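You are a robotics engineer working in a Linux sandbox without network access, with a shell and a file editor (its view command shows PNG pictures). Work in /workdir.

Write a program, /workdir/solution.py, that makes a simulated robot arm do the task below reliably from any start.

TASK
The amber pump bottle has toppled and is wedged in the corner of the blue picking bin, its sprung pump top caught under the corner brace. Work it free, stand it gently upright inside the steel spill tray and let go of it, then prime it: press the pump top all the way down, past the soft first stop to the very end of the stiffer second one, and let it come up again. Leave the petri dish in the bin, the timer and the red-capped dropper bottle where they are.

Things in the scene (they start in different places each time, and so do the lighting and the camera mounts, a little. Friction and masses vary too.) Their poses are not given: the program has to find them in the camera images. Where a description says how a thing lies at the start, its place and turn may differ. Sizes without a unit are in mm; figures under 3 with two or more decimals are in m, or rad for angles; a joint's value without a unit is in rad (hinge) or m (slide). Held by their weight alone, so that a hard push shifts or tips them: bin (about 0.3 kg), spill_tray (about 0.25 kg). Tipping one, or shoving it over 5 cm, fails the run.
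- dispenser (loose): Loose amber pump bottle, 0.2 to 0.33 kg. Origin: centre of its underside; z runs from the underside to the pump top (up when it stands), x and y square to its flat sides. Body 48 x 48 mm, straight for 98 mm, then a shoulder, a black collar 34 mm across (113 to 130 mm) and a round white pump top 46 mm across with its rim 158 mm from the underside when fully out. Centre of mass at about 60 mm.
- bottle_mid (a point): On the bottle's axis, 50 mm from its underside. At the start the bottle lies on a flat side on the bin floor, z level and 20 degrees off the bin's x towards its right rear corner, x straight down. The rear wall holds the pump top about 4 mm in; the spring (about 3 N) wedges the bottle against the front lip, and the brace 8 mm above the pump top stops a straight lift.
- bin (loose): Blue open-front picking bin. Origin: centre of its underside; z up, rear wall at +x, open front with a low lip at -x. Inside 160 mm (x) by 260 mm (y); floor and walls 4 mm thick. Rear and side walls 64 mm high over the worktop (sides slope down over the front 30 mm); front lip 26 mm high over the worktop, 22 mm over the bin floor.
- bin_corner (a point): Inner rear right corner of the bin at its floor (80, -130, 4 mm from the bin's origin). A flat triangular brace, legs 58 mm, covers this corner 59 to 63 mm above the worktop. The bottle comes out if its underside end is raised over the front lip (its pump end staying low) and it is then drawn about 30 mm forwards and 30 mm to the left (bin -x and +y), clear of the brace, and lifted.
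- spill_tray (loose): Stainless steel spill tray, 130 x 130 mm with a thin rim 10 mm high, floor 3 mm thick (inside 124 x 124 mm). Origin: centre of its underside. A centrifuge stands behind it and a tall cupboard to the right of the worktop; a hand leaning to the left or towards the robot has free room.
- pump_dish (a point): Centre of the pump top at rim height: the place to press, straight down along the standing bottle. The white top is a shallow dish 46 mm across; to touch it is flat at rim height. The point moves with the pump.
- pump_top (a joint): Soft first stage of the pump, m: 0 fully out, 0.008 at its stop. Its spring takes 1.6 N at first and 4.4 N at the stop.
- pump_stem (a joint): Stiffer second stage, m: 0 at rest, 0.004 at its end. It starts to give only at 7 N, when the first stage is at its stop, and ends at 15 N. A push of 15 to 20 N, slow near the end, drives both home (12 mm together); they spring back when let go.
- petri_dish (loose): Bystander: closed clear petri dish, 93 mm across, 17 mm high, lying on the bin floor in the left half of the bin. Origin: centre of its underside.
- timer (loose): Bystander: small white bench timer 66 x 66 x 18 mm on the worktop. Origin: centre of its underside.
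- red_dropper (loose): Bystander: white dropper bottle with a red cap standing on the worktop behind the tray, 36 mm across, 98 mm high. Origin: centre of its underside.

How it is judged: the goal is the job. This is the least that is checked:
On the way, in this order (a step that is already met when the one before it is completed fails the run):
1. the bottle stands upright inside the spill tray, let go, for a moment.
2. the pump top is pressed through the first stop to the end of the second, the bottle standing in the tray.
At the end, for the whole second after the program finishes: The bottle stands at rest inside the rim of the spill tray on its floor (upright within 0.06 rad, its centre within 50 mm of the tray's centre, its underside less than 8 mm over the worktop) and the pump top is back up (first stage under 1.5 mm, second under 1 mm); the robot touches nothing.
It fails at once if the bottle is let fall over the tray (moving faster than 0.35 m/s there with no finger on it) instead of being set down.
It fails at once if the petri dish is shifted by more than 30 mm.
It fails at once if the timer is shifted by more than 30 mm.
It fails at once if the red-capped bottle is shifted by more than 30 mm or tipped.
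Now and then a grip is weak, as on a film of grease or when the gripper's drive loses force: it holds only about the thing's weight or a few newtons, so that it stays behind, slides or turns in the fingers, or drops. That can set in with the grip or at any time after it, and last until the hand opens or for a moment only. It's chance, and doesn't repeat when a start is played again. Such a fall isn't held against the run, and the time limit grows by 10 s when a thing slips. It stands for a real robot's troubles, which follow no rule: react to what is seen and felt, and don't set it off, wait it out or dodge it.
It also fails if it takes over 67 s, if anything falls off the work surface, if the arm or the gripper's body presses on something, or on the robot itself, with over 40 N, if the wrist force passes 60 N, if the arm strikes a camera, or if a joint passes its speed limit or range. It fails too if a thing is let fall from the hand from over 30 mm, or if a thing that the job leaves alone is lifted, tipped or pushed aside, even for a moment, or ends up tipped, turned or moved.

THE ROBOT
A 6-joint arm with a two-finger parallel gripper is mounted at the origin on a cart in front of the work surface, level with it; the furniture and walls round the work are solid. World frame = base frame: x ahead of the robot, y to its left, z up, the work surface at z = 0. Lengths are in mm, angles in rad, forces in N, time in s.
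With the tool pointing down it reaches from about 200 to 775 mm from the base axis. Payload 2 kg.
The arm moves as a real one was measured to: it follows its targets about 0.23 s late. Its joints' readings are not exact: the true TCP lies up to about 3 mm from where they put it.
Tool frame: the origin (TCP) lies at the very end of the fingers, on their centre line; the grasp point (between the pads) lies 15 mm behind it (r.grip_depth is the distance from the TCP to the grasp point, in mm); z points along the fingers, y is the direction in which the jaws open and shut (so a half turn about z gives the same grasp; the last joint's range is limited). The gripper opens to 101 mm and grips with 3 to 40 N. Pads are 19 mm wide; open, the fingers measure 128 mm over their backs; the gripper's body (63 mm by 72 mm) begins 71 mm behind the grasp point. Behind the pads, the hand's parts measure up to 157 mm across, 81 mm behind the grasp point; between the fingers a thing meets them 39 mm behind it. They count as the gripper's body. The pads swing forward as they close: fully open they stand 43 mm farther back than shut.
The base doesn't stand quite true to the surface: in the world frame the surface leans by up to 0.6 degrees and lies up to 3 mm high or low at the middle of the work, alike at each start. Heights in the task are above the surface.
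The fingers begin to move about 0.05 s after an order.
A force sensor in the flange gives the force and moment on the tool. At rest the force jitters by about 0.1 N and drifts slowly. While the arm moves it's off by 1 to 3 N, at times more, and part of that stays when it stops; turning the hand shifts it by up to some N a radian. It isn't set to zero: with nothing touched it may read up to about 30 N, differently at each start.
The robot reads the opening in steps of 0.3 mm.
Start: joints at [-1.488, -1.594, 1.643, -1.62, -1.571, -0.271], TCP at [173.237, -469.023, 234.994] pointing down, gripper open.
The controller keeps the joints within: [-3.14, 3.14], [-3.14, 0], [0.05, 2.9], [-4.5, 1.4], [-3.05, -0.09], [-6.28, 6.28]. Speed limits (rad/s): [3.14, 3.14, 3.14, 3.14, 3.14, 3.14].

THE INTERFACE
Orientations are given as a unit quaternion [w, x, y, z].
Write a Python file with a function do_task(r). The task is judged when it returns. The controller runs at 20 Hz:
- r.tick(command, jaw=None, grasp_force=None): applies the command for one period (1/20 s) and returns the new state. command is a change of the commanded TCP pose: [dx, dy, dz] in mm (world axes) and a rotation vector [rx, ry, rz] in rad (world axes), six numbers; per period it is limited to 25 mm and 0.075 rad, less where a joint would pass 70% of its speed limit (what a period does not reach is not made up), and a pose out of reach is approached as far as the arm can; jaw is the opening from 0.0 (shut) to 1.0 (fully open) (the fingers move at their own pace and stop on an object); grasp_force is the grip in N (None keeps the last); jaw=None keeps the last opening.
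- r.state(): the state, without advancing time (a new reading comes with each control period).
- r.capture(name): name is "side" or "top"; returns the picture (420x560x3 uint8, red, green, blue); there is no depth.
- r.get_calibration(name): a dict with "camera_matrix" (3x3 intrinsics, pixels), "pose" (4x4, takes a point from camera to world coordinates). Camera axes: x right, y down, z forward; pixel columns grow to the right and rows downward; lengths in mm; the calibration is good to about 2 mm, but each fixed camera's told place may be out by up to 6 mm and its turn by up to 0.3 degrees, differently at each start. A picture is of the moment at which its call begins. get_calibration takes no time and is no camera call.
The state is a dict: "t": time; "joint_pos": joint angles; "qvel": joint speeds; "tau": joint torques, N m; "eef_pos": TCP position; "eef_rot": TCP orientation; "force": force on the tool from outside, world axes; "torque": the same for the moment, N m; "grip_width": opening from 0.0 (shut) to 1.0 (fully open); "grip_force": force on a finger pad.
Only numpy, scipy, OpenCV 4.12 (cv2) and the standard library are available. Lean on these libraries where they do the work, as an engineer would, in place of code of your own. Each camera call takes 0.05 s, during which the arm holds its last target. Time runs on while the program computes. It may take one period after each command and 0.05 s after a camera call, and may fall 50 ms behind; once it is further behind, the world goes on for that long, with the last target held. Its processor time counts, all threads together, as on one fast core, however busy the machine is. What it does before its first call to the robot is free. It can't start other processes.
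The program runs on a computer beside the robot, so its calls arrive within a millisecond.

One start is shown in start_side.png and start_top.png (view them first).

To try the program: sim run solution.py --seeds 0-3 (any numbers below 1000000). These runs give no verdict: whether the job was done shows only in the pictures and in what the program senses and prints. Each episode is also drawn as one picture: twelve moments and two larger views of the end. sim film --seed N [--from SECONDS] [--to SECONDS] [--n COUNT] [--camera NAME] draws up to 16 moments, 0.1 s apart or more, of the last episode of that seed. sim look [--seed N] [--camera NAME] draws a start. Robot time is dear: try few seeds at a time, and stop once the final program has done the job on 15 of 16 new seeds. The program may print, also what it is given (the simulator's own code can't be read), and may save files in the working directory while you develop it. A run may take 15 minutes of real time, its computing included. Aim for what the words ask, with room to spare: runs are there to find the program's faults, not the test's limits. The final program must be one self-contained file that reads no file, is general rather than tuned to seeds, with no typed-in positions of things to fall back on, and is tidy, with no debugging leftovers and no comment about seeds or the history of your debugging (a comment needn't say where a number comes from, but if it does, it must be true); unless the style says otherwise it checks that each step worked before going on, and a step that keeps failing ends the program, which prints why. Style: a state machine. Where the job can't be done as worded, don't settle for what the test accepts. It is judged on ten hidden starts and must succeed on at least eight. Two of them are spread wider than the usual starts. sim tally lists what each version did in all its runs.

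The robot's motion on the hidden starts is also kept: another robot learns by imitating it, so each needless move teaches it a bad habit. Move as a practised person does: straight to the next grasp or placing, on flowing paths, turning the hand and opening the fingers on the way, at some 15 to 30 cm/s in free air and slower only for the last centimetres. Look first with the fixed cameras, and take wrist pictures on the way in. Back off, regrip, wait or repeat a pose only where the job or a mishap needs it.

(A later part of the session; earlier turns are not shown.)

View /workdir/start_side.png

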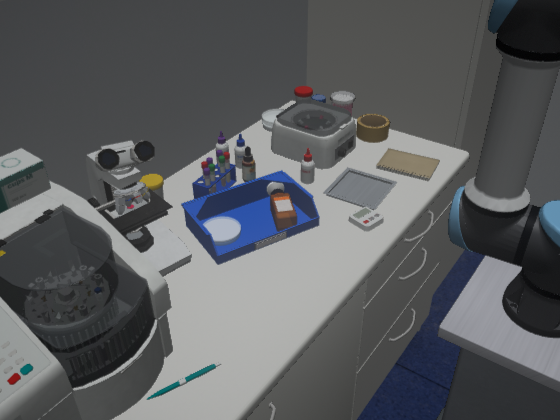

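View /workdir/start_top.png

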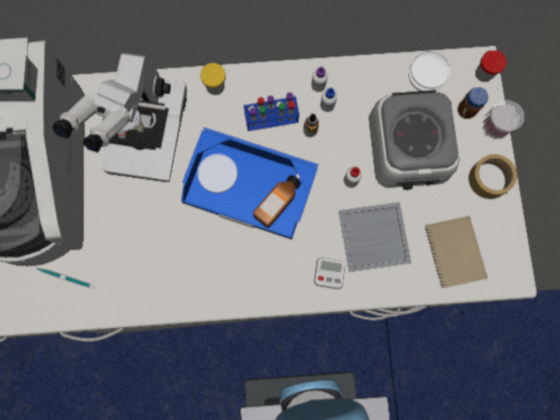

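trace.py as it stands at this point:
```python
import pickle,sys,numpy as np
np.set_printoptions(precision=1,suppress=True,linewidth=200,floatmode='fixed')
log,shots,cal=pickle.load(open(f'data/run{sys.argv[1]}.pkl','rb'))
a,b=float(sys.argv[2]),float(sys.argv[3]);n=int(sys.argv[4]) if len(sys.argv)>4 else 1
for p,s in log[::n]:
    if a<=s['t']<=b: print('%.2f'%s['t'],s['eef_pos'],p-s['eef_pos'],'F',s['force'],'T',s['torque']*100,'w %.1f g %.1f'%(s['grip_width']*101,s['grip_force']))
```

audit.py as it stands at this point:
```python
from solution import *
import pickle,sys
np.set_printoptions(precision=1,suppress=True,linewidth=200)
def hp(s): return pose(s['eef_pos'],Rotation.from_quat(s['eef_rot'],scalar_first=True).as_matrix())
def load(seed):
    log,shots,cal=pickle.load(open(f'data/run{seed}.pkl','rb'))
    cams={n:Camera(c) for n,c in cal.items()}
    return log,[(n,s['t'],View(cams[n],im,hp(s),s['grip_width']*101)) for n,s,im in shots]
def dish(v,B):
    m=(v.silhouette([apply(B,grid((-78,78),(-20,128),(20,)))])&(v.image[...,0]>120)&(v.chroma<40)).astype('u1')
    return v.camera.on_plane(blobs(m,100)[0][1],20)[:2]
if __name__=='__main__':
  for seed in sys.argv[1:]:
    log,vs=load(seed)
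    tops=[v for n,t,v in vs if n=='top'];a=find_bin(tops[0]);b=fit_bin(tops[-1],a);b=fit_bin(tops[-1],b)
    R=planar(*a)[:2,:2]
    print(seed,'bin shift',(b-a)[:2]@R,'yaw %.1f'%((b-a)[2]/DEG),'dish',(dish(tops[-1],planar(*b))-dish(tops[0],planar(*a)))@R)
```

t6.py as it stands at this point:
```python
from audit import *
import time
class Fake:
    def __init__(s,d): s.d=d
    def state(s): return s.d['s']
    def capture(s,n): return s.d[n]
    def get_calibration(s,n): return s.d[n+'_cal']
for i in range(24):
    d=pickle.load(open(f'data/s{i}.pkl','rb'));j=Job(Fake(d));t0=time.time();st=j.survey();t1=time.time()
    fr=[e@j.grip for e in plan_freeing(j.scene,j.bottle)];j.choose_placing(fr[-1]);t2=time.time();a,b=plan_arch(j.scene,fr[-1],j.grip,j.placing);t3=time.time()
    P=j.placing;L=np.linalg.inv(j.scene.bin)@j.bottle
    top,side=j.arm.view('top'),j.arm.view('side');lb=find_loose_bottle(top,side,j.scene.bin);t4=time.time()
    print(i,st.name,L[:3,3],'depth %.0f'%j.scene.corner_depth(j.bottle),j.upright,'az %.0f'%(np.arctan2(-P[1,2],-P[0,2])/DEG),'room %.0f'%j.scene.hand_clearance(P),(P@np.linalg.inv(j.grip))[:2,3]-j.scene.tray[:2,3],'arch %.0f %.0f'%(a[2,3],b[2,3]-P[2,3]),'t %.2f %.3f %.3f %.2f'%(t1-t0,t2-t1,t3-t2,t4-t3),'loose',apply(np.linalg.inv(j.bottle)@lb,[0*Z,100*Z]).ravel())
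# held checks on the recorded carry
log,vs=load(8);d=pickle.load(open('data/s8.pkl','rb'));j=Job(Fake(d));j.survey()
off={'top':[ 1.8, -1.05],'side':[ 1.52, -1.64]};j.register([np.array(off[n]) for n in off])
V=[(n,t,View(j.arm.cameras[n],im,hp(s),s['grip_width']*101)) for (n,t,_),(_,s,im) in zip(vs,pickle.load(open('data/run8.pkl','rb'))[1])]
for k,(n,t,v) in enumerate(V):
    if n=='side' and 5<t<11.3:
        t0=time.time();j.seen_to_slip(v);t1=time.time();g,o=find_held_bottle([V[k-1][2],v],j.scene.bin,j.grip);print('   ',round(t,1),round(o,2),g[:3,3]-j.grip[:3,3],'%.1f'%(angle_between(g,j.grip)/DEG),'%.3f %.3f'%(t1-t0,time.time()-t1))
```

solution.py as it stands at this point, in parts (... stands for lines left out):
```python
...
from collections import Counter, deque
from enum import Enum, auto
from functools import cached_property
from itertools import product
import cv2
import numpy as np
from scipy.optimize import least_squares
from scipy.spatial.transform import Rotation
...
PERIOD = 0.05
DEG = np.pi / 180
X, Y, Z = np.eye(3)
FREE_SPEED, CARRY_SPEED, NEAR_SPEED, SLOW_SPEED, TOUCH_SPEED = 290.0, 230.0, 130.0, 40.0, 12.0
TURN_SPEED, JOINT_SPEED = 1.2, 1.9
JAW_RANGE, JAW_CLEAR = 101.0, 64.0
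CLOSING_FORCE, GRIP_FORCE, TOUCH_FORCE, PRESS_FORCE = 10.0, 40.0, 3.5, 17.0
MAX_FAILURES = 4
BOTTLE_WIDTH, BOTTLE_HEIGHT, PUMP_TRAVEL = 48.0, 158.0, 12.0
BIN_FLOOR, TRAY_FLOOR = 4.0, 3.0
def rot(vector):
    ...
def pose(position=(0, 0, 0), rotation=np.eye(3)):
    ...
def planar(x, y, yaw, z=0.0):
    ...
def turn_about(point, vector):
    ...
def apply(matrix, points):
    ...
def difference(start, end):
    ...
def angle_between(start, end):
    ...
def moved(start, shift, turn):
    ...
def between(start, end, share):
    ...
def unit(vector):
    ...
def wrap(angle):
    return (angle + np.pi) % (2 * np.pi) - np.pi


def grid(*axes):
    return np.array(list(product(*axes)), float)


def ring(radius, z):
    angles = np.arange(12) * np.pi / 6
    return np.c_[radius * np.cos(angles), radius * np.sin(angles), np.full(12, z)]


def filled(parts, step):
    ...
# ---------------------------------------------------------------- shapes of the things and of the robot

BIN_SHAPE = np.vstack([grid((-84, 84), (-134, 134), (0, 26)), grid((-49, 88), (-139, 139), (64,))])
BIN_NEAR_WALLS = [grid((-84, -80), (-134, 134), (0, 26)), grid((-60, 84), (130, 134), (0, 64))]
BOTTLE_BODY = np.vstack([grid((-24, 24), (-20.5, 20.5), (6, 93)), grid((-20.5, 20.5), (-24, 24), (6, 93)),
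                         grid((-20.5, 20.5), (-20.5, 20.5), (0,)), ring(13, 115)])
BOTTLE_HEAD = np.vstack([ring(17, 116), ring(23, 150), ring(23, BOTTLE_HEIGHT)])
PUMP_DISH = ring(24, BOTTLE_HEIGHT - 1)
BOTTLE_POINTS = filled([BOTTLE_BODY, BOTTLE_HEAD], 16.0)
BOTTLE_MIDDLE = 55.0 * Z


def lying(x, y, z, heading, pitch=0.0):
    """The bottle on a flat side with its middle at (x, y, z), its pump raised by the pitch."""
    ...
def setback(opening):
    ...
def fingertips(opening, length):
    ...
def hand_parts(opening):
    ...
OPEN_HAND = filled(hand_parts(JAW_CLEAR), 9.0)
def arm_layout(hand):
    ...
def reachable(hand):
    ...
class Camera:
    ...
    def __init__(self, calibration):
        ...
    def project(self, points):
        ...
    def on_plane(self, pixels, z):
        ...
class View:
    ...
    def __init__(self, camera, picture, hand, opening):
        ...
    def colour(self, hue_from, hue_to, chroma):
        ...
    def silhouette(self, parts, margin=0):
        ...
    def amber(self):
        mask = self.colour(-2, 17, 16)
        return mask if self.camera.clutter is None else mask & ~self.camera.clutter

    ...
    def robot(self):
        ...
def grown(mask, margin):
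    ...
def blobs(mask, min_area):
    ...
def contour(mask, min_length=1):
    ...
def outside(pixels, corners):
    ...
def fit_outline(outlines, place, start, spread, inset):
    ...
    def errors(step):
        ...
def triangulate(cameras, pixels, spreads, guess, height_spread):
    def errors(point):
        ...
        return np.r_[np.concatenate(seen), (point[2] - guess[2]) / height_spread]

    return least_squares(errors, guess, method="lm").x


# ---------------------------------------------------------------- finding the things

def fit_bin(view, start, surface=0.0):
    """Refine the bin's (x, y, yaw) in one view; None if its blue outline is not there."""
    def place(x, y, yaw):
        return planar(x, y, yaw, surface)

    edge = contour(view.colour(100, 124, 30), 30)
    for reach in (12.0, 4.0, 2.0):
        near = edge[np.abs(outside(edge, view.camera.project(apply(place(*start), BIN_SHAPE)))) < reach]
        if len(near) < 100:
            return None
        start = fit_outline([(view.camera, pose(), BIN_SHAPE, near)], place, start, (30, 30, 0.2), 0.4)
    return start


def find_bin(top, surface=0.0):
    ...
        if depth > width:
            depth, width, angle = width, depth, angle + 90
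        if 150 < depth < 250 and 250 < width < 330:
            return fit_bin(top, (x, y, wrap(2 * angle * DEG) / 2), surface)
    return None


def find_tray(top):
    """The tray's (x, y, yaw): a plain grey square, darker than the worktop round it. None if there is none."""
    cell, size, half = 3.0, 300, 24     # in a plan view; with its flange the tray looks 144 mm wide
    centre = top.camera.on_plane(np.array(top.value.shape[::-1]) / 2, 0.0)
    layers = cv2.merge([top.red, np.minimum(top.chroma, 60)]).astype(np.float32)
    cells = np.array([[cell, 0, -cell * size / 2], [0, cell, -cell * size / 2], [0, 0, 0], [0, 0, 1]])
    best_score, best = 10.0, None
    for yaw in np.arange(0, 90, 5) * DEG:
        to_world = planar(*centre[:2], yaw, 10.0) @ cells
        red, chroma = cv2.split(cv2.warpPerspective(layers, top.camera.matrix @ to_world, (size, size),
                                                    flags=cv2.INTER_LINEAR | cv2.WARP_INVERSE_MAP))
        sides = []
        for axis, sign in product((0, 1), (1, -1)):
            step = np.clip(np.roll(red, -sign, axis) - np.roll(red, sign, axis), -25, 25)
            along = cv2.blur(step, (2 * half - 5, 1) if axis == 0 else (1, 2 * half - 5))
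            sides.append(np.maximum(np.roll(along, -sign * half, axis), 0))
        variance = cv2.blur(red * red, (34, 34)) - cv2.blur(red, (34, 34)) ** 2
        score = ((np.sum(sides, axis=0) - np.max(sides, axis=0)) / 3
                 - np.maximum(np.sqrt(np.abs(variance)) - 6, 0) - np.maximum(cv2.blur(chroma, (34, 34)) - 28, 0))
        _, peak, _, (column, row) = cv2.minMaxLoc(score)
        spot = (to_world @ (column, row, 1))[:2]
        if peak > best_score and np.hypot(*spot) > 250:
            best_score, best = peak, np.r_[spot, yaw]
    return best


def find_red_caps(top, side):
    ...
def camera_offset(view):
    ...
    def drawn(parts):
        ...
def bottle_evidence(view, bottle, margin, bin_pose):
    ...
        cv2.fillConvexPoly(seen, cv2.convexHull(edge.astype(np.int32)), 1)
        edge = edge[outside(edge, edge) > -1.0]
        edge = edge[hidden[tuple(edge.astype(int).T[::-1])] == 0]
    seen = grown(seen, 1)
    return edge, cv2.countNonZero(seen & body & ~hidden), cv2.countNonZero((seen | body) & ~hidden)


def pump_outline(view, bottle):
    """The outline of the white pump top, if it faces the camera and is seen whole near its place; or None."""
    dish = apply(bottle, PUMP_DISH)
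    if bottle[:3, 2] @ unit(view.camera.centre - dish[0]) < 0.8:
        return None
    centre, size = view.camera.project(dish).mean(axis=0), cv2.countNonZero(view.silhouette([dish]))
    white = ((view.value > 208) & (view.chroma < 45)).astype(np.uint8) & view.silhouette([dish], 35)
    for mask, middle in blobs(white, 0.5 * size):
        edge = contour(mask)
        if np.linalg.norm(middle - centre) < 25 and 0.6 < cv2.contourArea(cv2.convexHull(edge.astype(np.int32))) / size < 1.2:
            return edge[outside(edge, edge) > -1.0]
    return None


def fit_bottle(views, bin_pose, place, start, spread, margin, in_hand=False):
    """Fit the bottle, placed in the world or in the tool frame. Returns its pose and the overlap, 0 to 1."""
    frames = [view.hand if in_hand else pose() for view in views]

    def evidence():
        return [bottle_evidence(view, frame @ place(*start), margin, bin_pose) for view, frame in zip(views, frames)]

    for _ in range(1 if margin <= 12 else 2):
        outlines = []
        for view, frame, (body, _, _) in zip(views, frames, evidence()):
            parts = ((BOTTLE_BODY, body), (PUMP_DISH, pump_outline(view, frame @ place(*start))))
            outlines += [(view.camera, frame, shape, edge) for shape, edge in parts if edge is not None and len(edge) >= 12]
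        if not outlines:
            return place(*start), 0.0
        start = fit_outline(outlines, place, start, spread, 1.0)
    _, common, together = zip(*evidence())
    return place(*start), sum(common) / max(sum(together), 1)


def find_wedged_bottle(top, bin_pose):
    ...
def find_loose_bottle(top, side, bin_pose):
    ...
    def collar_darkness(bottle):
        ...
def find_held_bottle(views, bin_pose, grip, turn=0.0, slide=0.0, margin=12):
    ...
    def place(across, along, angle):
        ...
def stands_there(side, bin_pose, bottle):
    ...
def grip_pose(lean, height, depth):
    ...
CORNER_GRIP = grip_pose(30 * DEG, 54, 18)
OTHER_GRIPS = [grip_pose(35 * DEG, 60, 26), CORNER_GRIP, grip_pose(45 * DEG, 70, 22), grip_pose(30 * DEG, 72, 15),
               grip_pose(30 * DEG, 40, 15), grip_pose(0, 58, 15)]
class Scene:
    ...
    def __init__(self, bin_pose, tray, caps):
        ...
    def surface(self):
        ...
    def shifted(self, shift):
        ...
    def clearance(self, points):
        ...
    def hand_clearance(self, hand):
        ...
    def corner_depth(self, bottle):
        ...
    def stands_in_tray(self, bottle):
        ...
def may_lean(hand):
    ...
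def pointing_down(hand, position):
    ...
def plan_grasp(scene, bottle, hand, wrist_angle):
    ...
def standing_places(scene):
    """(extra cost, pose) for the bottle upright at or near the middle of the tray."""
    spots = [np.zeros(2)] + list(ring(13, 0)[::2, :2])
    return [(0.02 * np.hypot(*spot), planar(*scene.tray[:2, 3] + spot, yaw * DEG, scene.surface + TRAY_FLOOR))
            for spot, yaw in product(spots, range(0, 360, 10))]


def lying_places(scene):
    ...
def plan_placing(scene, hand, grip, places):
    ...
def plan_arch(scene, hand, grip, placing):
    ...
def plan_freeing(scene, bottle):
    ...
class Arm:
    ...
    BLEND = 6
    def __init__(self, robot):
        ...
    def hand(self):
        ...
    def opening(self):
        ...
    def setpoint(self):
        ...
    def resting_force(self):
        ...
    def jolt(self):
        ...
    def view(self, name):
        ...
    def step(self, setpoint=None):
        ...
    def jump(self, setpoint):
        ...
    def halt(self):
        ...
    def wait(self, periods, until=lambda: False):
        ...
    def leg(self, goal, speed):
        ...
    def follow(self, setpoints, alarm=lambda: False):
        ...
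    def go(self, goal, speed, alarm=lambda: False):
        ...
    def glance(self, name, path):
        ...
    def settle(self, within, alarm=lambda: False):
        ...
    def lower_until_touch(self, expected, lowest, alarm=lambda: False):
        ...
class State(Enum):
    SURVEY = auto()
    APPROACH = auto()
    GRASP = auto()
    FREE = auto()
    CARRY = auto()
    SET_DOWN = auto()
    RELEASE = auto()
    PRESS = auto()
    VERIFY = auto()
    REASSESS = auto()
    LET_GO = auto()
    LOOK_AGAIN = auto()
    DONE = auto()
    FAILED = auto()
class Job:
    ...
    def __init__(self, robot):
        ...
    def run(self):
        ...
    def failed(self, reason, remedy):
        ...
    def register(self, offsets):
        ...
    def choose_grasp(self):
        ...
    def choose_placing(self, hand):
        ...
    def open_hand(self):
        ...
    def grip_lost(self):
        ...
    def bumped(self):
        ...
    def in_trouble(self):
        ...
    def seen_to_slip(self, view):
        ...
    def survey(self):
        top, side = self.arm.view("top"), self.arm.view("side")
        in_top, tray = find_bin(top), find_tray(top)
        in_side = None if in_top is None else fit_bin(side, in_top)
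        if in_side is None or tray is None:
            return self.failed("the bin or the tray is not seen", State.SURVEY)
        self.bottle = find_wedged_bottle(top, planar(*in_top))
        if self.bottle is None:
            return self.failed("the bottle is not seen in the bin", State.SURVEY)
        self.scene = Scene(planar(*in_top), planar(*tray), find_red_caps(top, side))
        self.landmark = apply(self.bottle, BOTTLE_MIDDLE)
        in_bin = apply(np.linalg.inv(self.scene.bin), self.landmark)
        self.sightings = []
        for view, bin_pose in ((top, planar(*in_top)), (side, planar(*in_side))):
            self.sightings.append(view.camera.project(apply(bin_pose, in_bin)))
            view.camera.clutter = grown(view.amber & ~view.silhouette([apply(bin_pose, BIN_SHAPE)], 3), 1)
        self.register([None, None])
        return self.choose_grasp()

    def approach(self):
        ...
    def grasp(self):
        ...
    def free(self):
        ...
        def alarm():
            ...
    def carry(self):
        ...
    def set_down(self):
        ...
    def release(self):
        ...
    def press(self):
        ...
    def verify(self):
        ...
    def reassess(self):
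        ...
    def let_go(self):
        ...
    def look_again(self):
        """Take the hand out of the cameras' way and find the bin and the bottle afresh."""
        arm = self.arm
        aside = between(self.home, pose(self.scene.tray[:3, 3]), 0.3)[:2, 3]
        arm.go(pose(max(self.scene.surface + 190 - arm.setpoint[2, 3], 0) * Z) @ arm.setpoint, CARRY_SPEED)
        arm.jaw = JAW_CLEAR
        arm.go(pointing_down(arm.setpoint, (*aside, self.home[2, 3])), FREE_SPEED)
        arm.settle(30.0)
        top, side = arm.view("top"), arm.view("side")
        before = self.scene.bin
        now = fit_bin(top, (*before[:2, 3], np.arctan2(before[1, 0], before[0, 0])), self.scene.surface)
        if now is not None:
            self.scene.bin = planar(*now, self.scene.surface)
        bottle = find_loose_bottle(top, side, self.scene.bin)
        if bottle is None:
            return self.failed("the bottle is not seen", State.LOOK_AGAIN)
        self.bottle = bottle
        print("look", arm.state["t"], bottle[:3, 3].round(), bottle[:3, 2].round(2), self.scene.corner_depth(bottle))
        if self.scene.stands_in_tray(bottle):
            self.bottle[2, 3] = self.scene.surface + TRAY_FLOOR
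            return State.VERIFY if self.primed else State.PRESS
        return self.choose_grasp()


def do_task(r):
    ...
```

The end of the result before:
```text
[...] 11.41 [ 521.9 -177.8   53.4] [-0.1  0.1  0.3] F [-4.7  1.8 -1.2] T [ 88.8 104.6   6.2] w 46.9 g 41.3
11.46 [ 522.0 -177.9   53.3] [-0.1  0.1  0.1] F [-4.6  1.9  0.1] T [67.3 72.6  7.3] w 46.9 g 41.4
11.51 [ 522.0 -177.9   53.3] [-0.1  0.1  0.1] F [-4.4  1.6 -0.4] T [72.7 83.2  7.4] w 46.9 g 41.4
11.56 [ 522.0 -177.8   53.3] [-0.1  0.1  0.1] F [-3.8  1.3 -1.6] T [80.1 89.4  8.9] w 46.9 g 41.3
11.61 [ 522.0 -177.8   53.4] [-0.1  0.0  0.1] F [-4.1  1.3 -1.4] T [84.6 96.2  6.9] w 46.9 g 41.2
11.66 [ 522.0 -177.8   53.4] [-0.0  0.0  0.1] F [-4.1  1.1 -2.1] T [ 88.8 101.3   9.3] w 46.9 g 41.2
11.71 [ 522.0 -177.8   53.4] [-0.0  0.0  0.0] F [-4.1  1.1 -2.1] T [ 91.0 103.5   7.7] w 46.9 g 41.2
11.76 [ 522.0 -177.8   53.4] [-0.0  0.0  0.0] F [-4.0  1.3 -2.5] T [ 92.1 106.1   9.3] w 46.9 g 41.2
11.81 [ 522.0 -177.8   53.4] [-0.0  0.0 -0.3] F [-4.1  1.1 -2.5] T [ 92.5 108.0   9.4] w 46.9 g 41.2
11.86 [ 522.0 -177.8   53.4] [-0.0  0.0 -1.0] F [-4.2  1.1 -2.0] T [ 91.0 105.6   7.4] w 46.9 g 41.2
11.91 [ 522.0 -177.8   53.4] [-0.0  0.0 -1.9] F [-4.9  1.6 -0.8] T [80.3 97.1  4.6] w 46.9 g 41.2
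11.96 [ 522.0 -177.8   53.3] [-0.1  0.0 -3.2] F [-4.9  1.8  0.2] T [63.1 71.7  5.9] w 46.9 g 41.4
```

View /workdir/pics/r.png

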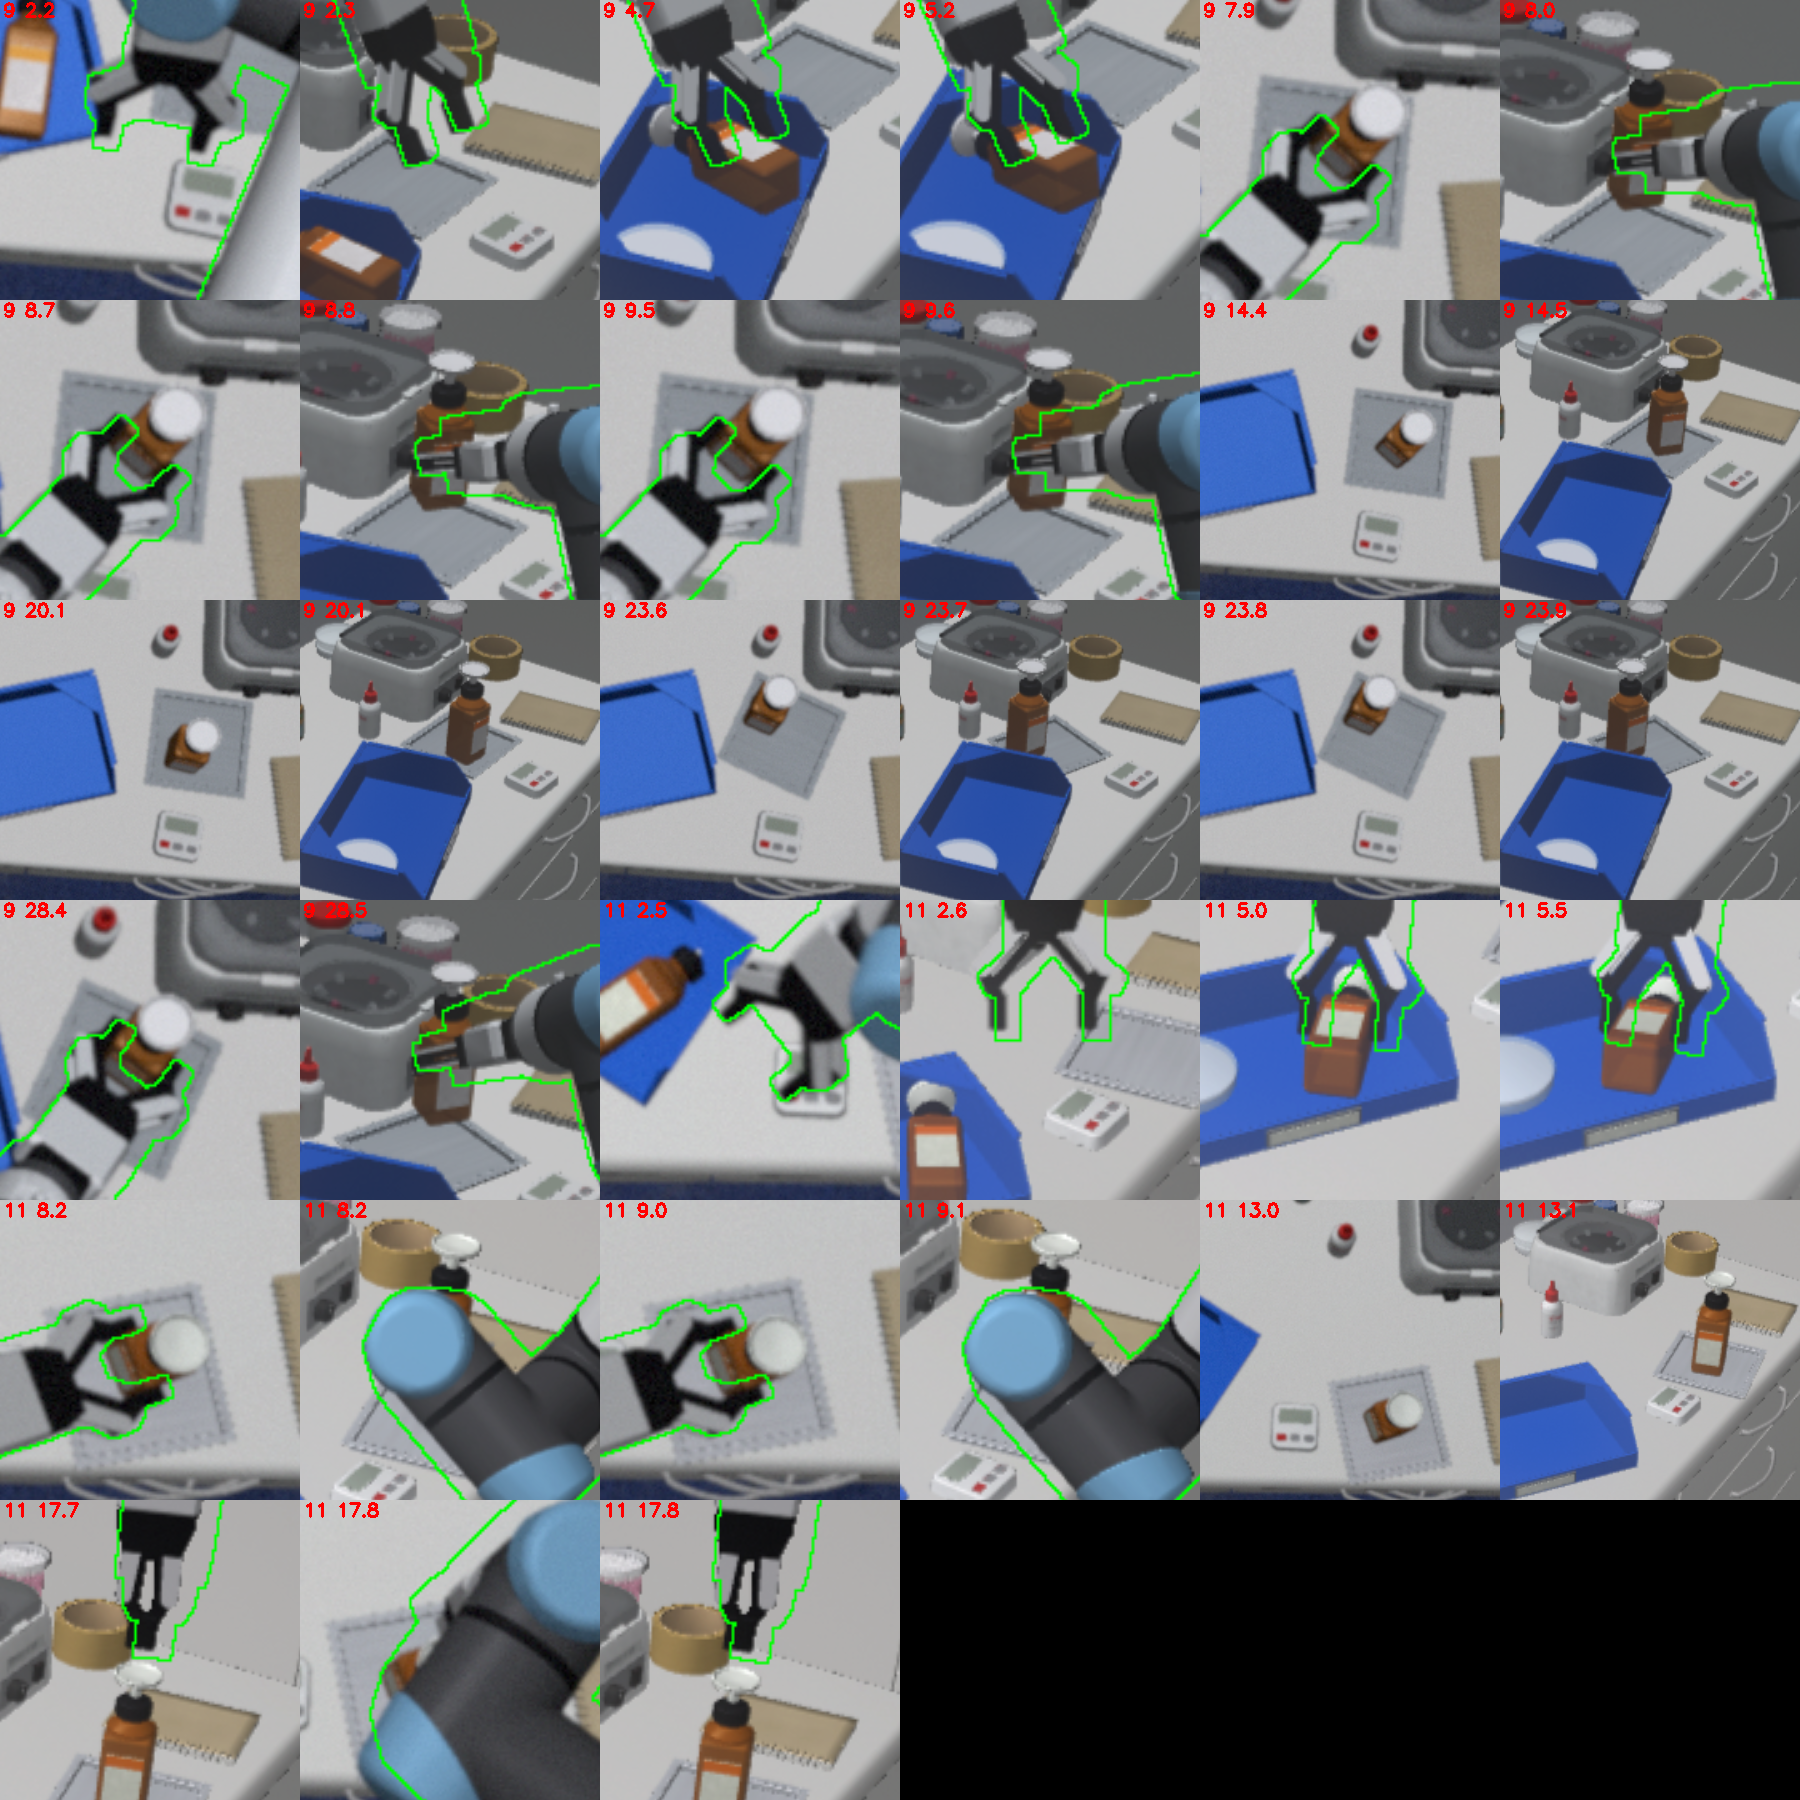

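```bash
cd /workdir; cat > t7.py <<'E'
from audit import *
ims=[]
for i in range(24):
    d=pickle.load(open(f'data/s{i}.pkl','rb'))
    t,s=[View(Camera(d[n+'_cal']),d[n],hp(d['s']),101) for n in('top','side')]
    b=find_bin(t);b2=fit_bin(s,b);b3=fit_bin(s,b2);b3=fit_bin(s,b3)
    L=np.linalg.inv(planar(*b))@find_wedged_bottle(t,planar(*b))
    B=planar(*b2);f,o=fit_bottle([s],B,lambda x,y:B@pose((x,y,0))@L,(0,0),(10,10),15)
    print(i,(b2-b)*[1,1,57.3],(b3-b2)*[1,1,57.3],(np.linalg.inv(B)@f-L)[:2,3])
    if i in(9,4,8,22):
        u=s.camera.project(apply(B,BIN_SHAPE));c=(u.mean(0)-[85,60]).round()
        im=cv2.warpAffine(d['side'],np.array([[4,0,-4*c[0]],[0,4,-4*c[1]]]),(680,480),flags=cv2.INTER_NEAREST)
        cv2.polylines(im,[cv2.convexHull(((u-c)*4).astype('i4'))],1,(255,0,0))
        for q in contour(s.colour(100,124,30),30): cv2.circle(im,tuple(((q-c)*4).astype(int)),1,(0,255,0),-1)
        ims.append(im)
cv2.imwrite('pics/r.png',np.vstack([np.hstack(ims[k:k+2]) for k in (0,2)])[...,::-1])
E
python3 t7.py
```

View /workdir/pics/r.png

```text
0 [-10.7   9.4   0. ] [ 0. -0.  0.] [ 1.9 -0.6]
1 [  2.7 -11.4  -0.1] [ 0. -0. -0.] [0.1 0.2]
2 [-1.6  8.5 -0.2] [ 0.  0. -0.] [0.4 0.8]
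3 [ 3.6 -3.7 -0.3] [ 0. -0.  0.] [ 2.4 -1.4]
4 [ 4.5 -4.2  0.2] [-0. -0. -0.] [ 9.1 -5.5]
5 [ 0.2 -2.2  0.2] [ 0. -0.  0.] [ 1.6 -0.7]
6 [ 4.5 -3.4 -0.5] [0. 0. 0.] [-0.9  1. ]
7 [ 0.9  3.3 -0.5] [0. 0. 0.] [ 4.5 -2.1]
8 [ 2.5 -6.3  0. ] [ 0. -0.  0.] [-3.2  0.6]
9 [-7.2  6.6  0.3] [-0.  0. -0.] [-1.6  3.8]
10 [-1.5  5.9  0.1] [-0. -0.  0.] [0.3 1.5]
11 [19.9 -1.9 -0. ] [0. 0. 0.] [ 0.9 -0.8]
12 [ 4.5 -5.6  0.4] [ 0. -0.  0.] [ 0.6 -0.9]
13 [-13.7  -5.7  -0.2] [ 0. -0. -0.] [-0.9  0.7]
14 [ 5.4 -7.3 -0. ] [-0.  0.  0.] [ 1.3 -0.2]
15 [-6.9  3.8 -0.3] [-0. -0. -0.] [-1.2  0.8]
16 [11.7 -1.7 -0.1] [ 0. -0.  0.] [ 1.2 -0.7]
17 [  6.5 -11.6   0.2] [-0.  0. -0.] [-2.9  0.4]
18 [-2.  -0.4 -0.1] [0. 0. 0.] [ 0.3 -0.2]
19 [ 4.5 -7.3 -0.1] [ 0.  0. -0.] [ 0.8 -1.4]
20 [ 9.5 -0.8  0. ] [ 0. -0. -0.] [ 0.9 -0.5]
21 [-12.9  -2.7  -0. ] [ 0.  0. -0.] [-0.3  1.3]
22 [-2.6  3.6 -0.2] [0. 0. 0.] [13.2 -4.4]
23 [-5.8  7.6  0.5] [ 0.  0. -0.] [0.8 0.2]
```

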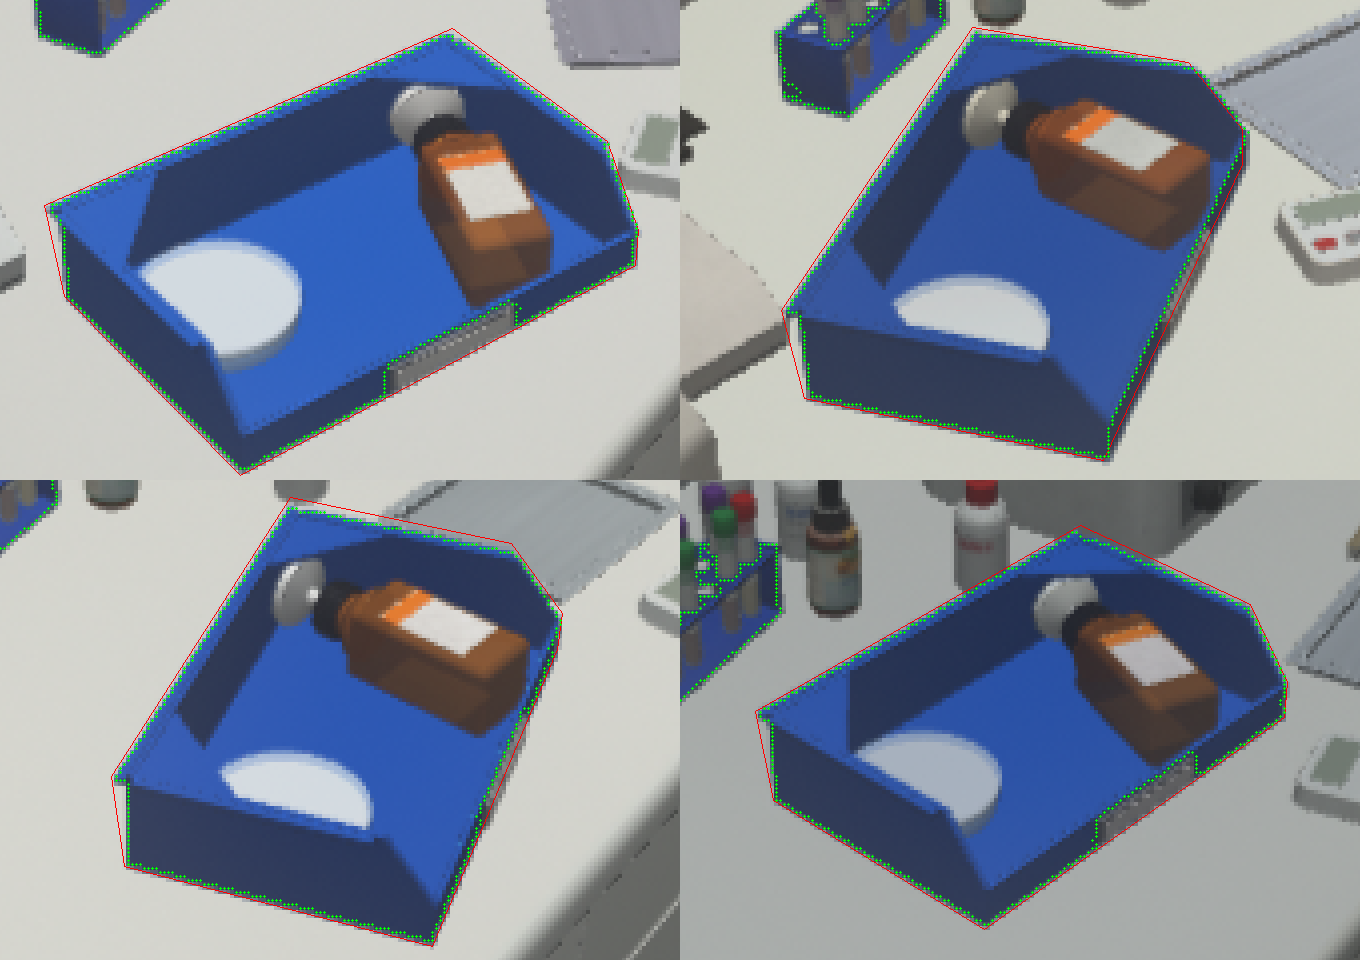

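```bash
cd /workdir; python3 - <<'E'
s=open('solution.py').read()
def rep(a,b):
    global s
    assert s.count(a)==1,(a,s.count(a)); s=s.replace(a,b)
a=s.index('def fit_bin(');b=s.index('def find_tray(')
s=s[:a]+'''def fit_bin(view, start, height_spread=0.0):
    """Refine the bin's pose in one view; None if its blue outline is not there."""
    def place(x, y, yaw, z):
        return start @ planar(x, y, yaw, z)

    edge, change = contour(view.colour(100, 124, 25), 30), np.zeros(4)
    for reach in (12.0, 5.0, 3.0):
        near = edge[np.abs(outside(edge, view.camera.project(apply(place(*change), BIN_SHAPE)))) < reach]
        if len(near) < 100:
            return None
        change = fit_outline([(view.camera, pose(), BIN_SHAPE, near)], place, change, (30, 30, 0.2, height_spread), 0.4)
    return place(*change)


def find_bin(top):
    """The bin's pose: the blue rectangle of its size, open towards the robot. None if there is none."""
    for mask, _ in blobs(top.colour(100, 124, 60), 2000):
        edge = top.camera.on_plane(contour(mask), 45.0)[:, :2]
        (x, y), (depth, width), angle = cv2.minAreaRect(edge.astype(np.float32))
        if depth > width:
            depth, width, angle = width, depth, angle + 90
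        if 150 < depth < 280 and 250 < width < 340:
            return fit_bin(top, planar(x, y, wrap(2 * angle * DEG) / 2))
    return None


'''+s[b:]
rep('best_score, best = peak, np.r_[spot, yaw]','best_score, best = peak, planar(*spot, yaw)')
rep("The tray's (x, y, yaw):","The tray's pose:")
rep('fit_bin(side, in_top)','fit_bin(side, in_top, 15.0)')
s=s.replace('planar(*in_top)','in_top').replace('planar(*in_side)','in_side').replace('planar(*tray)','tray')
rep('''        before = self.scene.bin
        now = fit_bin(top, (*before[:2, 3], np.arctan2(before[1, 0], before[0, 0])), self.scene.surface)
        if now is not None:
            self.scene.bin = planar(*now, self.scene.surface)
''','''        bin_pose = fit_bin(top, self.scene.bin)
        if bin_pose is not None:
            self.scene.bin = bin_pose
''')
rep('''        mask = self.colour(-2, 17, 16)
''','''        mask = self.colour(-8, 17, 7 + self.value // 12)
''')
a=s.index('def pump_outline(');b=s.index('def fit_bottle(')
s=s[:a]+'''def pump_outline(view, bottle):
    """The outline of the white pump top, if it faces the camera and shows near its place; or None."""
    dish, reach = apply(bottle, PUMP_DISH), 22
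    if bottle[:3, 2] @ unit(view.camera.centre - dish[0]) < 0.8:
        return None
    rim = view.camera.project(dish)
    outward = np.array([unit(point - rim.mean(axis=0)) for point in rim])
    white = np.where(view.robot, 0, view.value - view.chroma).astype(np.float32)

    def around(point):
        return cv2.getRectSubPix(white, (2 * reach + 1,) * 2, tuple(point))

    votes = np.mean([np.clip((around(point - 2 * out) - around(point + 2 * out)) / 30, -1, 1)
                     * (around(point - 2 * out) > 150) for point, out in zip(rim, outward)], axis=0)
    _, peak, _, at = cv2.minMaxLoc(cv2.GaussianBlur(votes, (0, 0), 0.8))
    return rim - outward + at - reach if peak > 0.45 else None


'''+s[b:]
rep('''    angles = np.arange(12) * np.pi / 6
    return np.c_[radius * np.cos(angles), radius * np.sin(angles), np.full(12, z)]''','''    angles = np.arange(count) * 2 * np.pi / count
    return np.c_[radius * np.cos(angles), radius * np.sin(angles), np.full(count, z)]''')
rep('def ring(radius, z):','def ring(radius, z, count=12):')
rep('ring(13, 0)[::2, :2]','ring(13, 0, 6)[:, :2]')
rep('ring(24, BOTTLE_HEIGHT - 1)','ring(23, BOTTLE_HEIGHT, 32)')
rep('''        if not outlines:
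            return place(*start), 0.0
        start = fit_outline(outlines, place, start, spread, 1.0)
''','''        if outlines:
            start = fit_outline(outlines, place, start, spread, 1.0)
''')
open('solution.py','w').write(s)
a=open('audit.py').read()
a=a[:a.index("    tops=")]+'''    tops=[v for n,t,v in vs if n=='top'];a=find_bin(tops[0]);b=fit_bin(tops[-1],a);D=np.linalg.inv(a)@b
    print(seed,'bin shift',D[:2,3],'yaw %.1f'%(np.arctan2(D[1,0],D[0,0])/DEG),'dish',dish(tops[-1],b)-dish(tops[0],a))
'''
a=a.replace('v.image[...,0]','v.red')
a=a.replace("def dish(",'''class Fake:
    def __init__(s,shots,cal): s.shots=shots;s.cal=cal
    def state(s): return s.shots[0][1]
    def capture(s,n): return [im for m,_,im in s.shots if m==n][0]
    def get_calibration(s,n): return s.cal[n]
def replay(seed):
    log,shots,cal=pickle.load(open(f'data/run{seed}.pkl','rb'));j=Job(Fake(shots,cal));j.survey()
    mk=lambda n,s,im:View(j.arm.cameras[n],im,hp(s),s['grip_width']*101)
    j.register([camera_offset(mk(*x)) for x in shots[2:4]])
    return j,[(n,s['t'],mk(n,s,im),im) for n,s,im in shots]
def draw(v,im,B,z=4,w=300):
    u=v.camera.project(apply(B,[0,0,80]))-w/2/z
    o=im.copy();m=v.amber>0;o[m]=o[m]//2+np.array([127,127,0],'u1');o=cv2.warpAffine(o,np.array([[z,0,-z*u[0]],[0,z,-z*u[1]]]),(w,w),flags=cv2.INTER_NEAREST)
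    for P in(BOTTLE_BODY,PUMP_DISH): cv2.polylines(o,[cv2.convexHull(((v.camera.project(apply(B,P))-u)*z).astype('i4'))],1,(255,0,0))
    return o
def sheet(c,n=6):
    c=c+[c[0]*0]*(-len(c)%n);cv2.imwrite('pics/r.png',np.vstack([np.hstack(c[k:k+n]) for k in range(0,len(c),n)])[...,::-1])
def dish(''')
open('audit.py','w').write(a)
E
cat > t7.py <<'E'
from audit import *
for i in range(24):
    d=pickle.load(open(f'data/s{i}.pkl','rb'))
    t,s=[View(Camera(d[n+'_cal']),d[n],hp(d['s']),101) for n in('top','side')]
    b=find_bin(t);B=fit_bin(s,b,15)
    L=np.linalg.inv(b)@find_wedged_bottle(t,b)
    f,o=fit_bottle([s],B,lambda x,y:B@pose((x,y,0))@L,(0,0),(10,10),15)
    print(i,L[:2,3],B[2,3].round(1),(np.linalg.inv(B)@f-L)[:2,3],end=' | ' if i%3<2 else '\n')
c=[]
for seed in(0,1,2,3,5,6,9,10,11,12):
    j,V=replay(seed);print(seed,'surface %.1f y %.0f'%(j.scene.surface,j.landmark[1]))
    if seed<9: continue
    for k,(n,t,v,im) in enumerate(V[:-2]):
        if k>5 and n=='side' and V[k-1][0]=='top':
            if v.hand[1,3]<-300: B=find_loose_bottle(V[k-1][2],v,j.scene.bin);print(t,None if B is None else (B[:3,3],B[:3,2]));Bs=[B,B]
            else:
                g,o=find_held_bottle([V[k-1][2],v],j.scene.bin,j.grip);print(t,'held %.2f'%o,g[:3,3]-j.grip[:3,3],'%.1f'%(angle_between(g,j.grip)/DEG),pump_outline(V[k-1][2],V[k-1][2].hand@np.linalg.inv(j.grip)) is not None);Bs=[x[2].hand@np.linalg.inv(g) for x in V[k-1:k+1]]
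            if Bs[0] is not None: c+=[draw(x[2],x[3],B,3) for x,B in zip(V[k-1:k+1],Bs)]
sheet(c)
E
python3 t7.py; python3 trace.py 10 11.3 14 2
```

View /workdir/pics/r.png

```text
0 [-72.8 -53.5] -6.7 [ 1.5 -0.3] | 1 [-71.9 -54.1] -7.9 [-0.  -0.8] | 2 [-72.9 -54.1] -7.0 [-0.5  0.4]
3 [-72.7 -53.8] 4.7 [ 2.8 -1.3] | 4 [-72.5 -53.2] -3.5 [ 2.3 -1.9] | 5 [-72.3 -53.8] -15.5 [ 0.2 -2.1]
6 [-71.9 -54.1] -3.7 [-1.1 -0. ] | 7 [-72.7 -53.1] -1.6 [ 2.  -0.7] | 8 [-72.9 -54.9] -8.2 [-0.4 -0.4]
9 [-72.3 -53.3] -18.4 [-1.8  0. ] | 10 [-71.9 -53.9] -15.6 [-1.2 -0.2] | 11 [-73.2 -53.2] 6.8 [ 3.5 -1.1]
12 [-72.6 -53.6] -3.7 [ 0.7 -1.4] | 13 [-70.9 -54.9] -3.9 [-0.3  0.1] | 14 [-72.4 -53.9] -14.2 [ 0.4 -1.6]
15 [-69.6 -54.7] -8.3 [-1.4 -0.1] | 16 [-72.9 -53.7] 1.9 [ 1.6 -0.6] | 17 [-71.1 -54.4] -1.0 [-2.  -0.2]
18 [-72.  -53.5] -9.5 [-0.1 -1.2] | 19 [-72.6 -53. ] -7.5 [ 0.5 -2.1] | 20 [-72.5 -54.1] 0.9 [0.4 0. ]
21 [-72.1 -54.4] -12.5 [ 0.6 -0.6] | 22 [-72.1 -54.1] -8.0 [ 7.6 -6.4] | 23 [-72.4 -53.8] -5.2 [ 0.2 -0.1]
0 surface 0.7 y 95
1 surface -0.5 y -6
2 surface 0.5 y 30
3 surface 0.1 y 23
5 surface 0.2 y 165
6 surface 0.7 y 69
9 surface 1.7 y 11
7.9833 held 0.89 [-7.6 -0.   2.6] 2.8 True
8.7833 held 0.92 [-8.8 -0.   3.7] 0.9 True
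9.5583 held 0.90 [-8.7 -0.   3.4] 1.7 True
14.4583 None
20.1333 (array([ 533.2, -200.7,  -26. ]), array([0., 0., 1.]))
23.6917 None
23.8917 (array([ 568.4, -129.3,    3.9]), array([0., 0., 1.]))
28.5333 held 0.93 [ 6.1 -0.  10.6] 6.1 True
10 surface 0.3 y -2
7.975 held 0.93 [-3.3 -0.   1.3] 1.6 True
11 surface 1.2 y 135
8.25 held 0.91 [-8.4 -0.  47.5] 0.3 True
9.05 held 0.78 [-13.9  -0.   63. ] 0.5 True
13.05 (array([ 431. , -156. ,    0.5]), array([0., 0., 1.]))
12 surface 0.9 y 168
8.5167 held 0.90 [ 0.2 -0.   0.8] 2.2 True
11.38 [ 543.4 -181.3  178.5] [ 1.0 -0.8 -8.9] F [1.9 7.5 5.1] T [-18.9  19.9 -26.8] w 10.1 g 0.0
11.47 [ 543.9 -181.8  174.4] [ 0.4 -0.4 -6.4] F [1.9 7.6 5.8] T [-18.4  25.0 -26.6] w 0.0 g 0.0
11.57 [ 544.1 -182.0  171.2] [ 0.2 -0.2 -4.1] F [2.3 7.8 5.4] T [-18.0  24.2 -25.3] w -0.0 g 0.0
11.68 [ 544.3 -182.1  169.2] [ 0.1 -0.1 -4.5] F [1.6 7.6 5.9] T [-17.8  22.4 -25.5] w -0.0 g 0.0
11.78 [ 544.3 -182.1  167.2] [ 0.0 -0.0 -4.5] F [2.3 8.0 5.7] T [-18.7  21.6 -26.2] w -0.0 g 0.0
11.88 [ 544.3 -182.1  165.1] [ 0.0 -0.0 -4.5] F [1.6 7.4 6.1] T [-18.7  24.2 -26.5] w -0.0 g 0.0
11.97 [ 544.4 -182.1  163.1] [ 0.0 -0.0 -4.5] F [1.7 7.2 5.0] T [-18.0  21.4 -26.5] w -0.0 g 0.0
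12.07 [ 544.4 -182.1  161.1] [ 0.0  0.0 -4.5] F [2.1 8.3 5.4] T [-17.9  24.8 -26.2] w -0.0 g 0.0
12.18 [ 544.4 -182.1  159.2] [-0.0  0.0 -4.6] F [1.4 8.1 7.9] T [ -3.3  38.9 -24.7] w 0.0 g 1.0
12.28 [ 544.4 -182.1  157.2] [-0.1  0.0 -4.5] F [1.7 7.2 7.8] T [  1.4  42.4 -23.1] w 0.0 g 1.3
12.38 [ 544.5 -182.1  155.3] [-0.1  0.0 -4.6] F [1.5 7.7 9.6] T [  0.1  42.7 -24.8] w 0.0 g 1.7
12.47 [ 544.5 -182.2  153.4] [-0.1  0.0 -4.6] F [0.9 8.2 9.9] T [  5.4  48.1 -24.1] w 0.0 g 2.0
12.57 [ 544.6 -182.2  151.7] [-0.2  0.1 -4.3] F [ 0.3  8.3 14.2] T [ 12.1  62.4 -25.7] w 0.0 g 4.2
12.68 [ 544.7 -182.3  150.2] [-0.4  0.2 -3.2] F [ 0.8  8.6 16.7] T [ 18.9  74.9 -27.3] w 0.0 g 5.5
12.78 [ 544.8 -182.3  149.3] [-0.4  0.2 -2.5] F [ 0.5  8.5 18.5] T [ 23.0  84.0 -24.7] w 0.0 g 6.5
12.88 [ 544.9 -182.4  148.7] [-0.5  0.3 -1.9] F [ 0.1  8.4 20.1] T [ 26.4  88.6 -24.5] w 0.0 g 7.0
12.97 [ 544.9 -182.4  148.3] [-0.5  0.3 -1.7] F [-0.0  8.8 21.1] T [ 27.1  91.8 -24.2] w 0.0 g 7.3
13.07 [ 544.9 -182.4  148.3] [-0.6  0.3 -1.2] F [-0.3  9.1 22.3] T [ 37.7 107.6 -26.1] w 0.0 g 8.3
13.18 [ 544.9 -182.4  148.3] [-0.6  0.3 -1.0] F [-0.7  8.8 22.0] T [ 33.5 103.8 -27.0] w 0.0 g 7.9
13.28 [ 544.9 -182.4  148.3] [-0.6  0.3 -1.7] F [-0.3  8.6 20.7] T [ 27.3  92.4 -25.8] w 0.0 g 7.3
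13.38 [ 544.9 -182.4  148.3] [-0.6  0.3 -1.7] F [-0.3  9.0 21.9] T [ 33.4 102.7 -25.9] w 0.0 g 8.0
13.47 [ 545.0 -182.4  148.2] [-0.6  0.3 -0.8] F [-0.4  9.0 22.7] T [ 39.8 113.4 -24.4] w 0.0 g 8.6
13.57 [ 544.9 -182.4  148.3] [-0.6  0.3 -1.3] F [ 0.0  9.0 20.7] T [ 30.6  96.0 -26.3] w 0.0 g 7.4
13.68 [ 544.9 -182.4  148.3] [-0.6  0.3 -1.7] F [-0.5  8.8 20.7] T [ 27.3  94.2 -25.9] w 0.0 g 7.3
13.78 [ 545.0 -182.4  148.3] [-0.6  0.3 -1.2] F [-0.4  8.9 22.8] T [ 37.9 109.4 -25.0] w 0.0 g 8.4
13.88 [ 544.9 -182.4  148.3] [-0.6  0.3  1.3] F [-0.2  8.9 21.1] T [ 30.9  99.4 -25.4] w 0.0 g 7.5
13.97 [ 544.8 -182.4  149.1] [-0.5  0.3  6.3] F [ 0.4  8.5 18.9] T [ 19.5  82.3 -25.7] w 0.0 g 6.6
```

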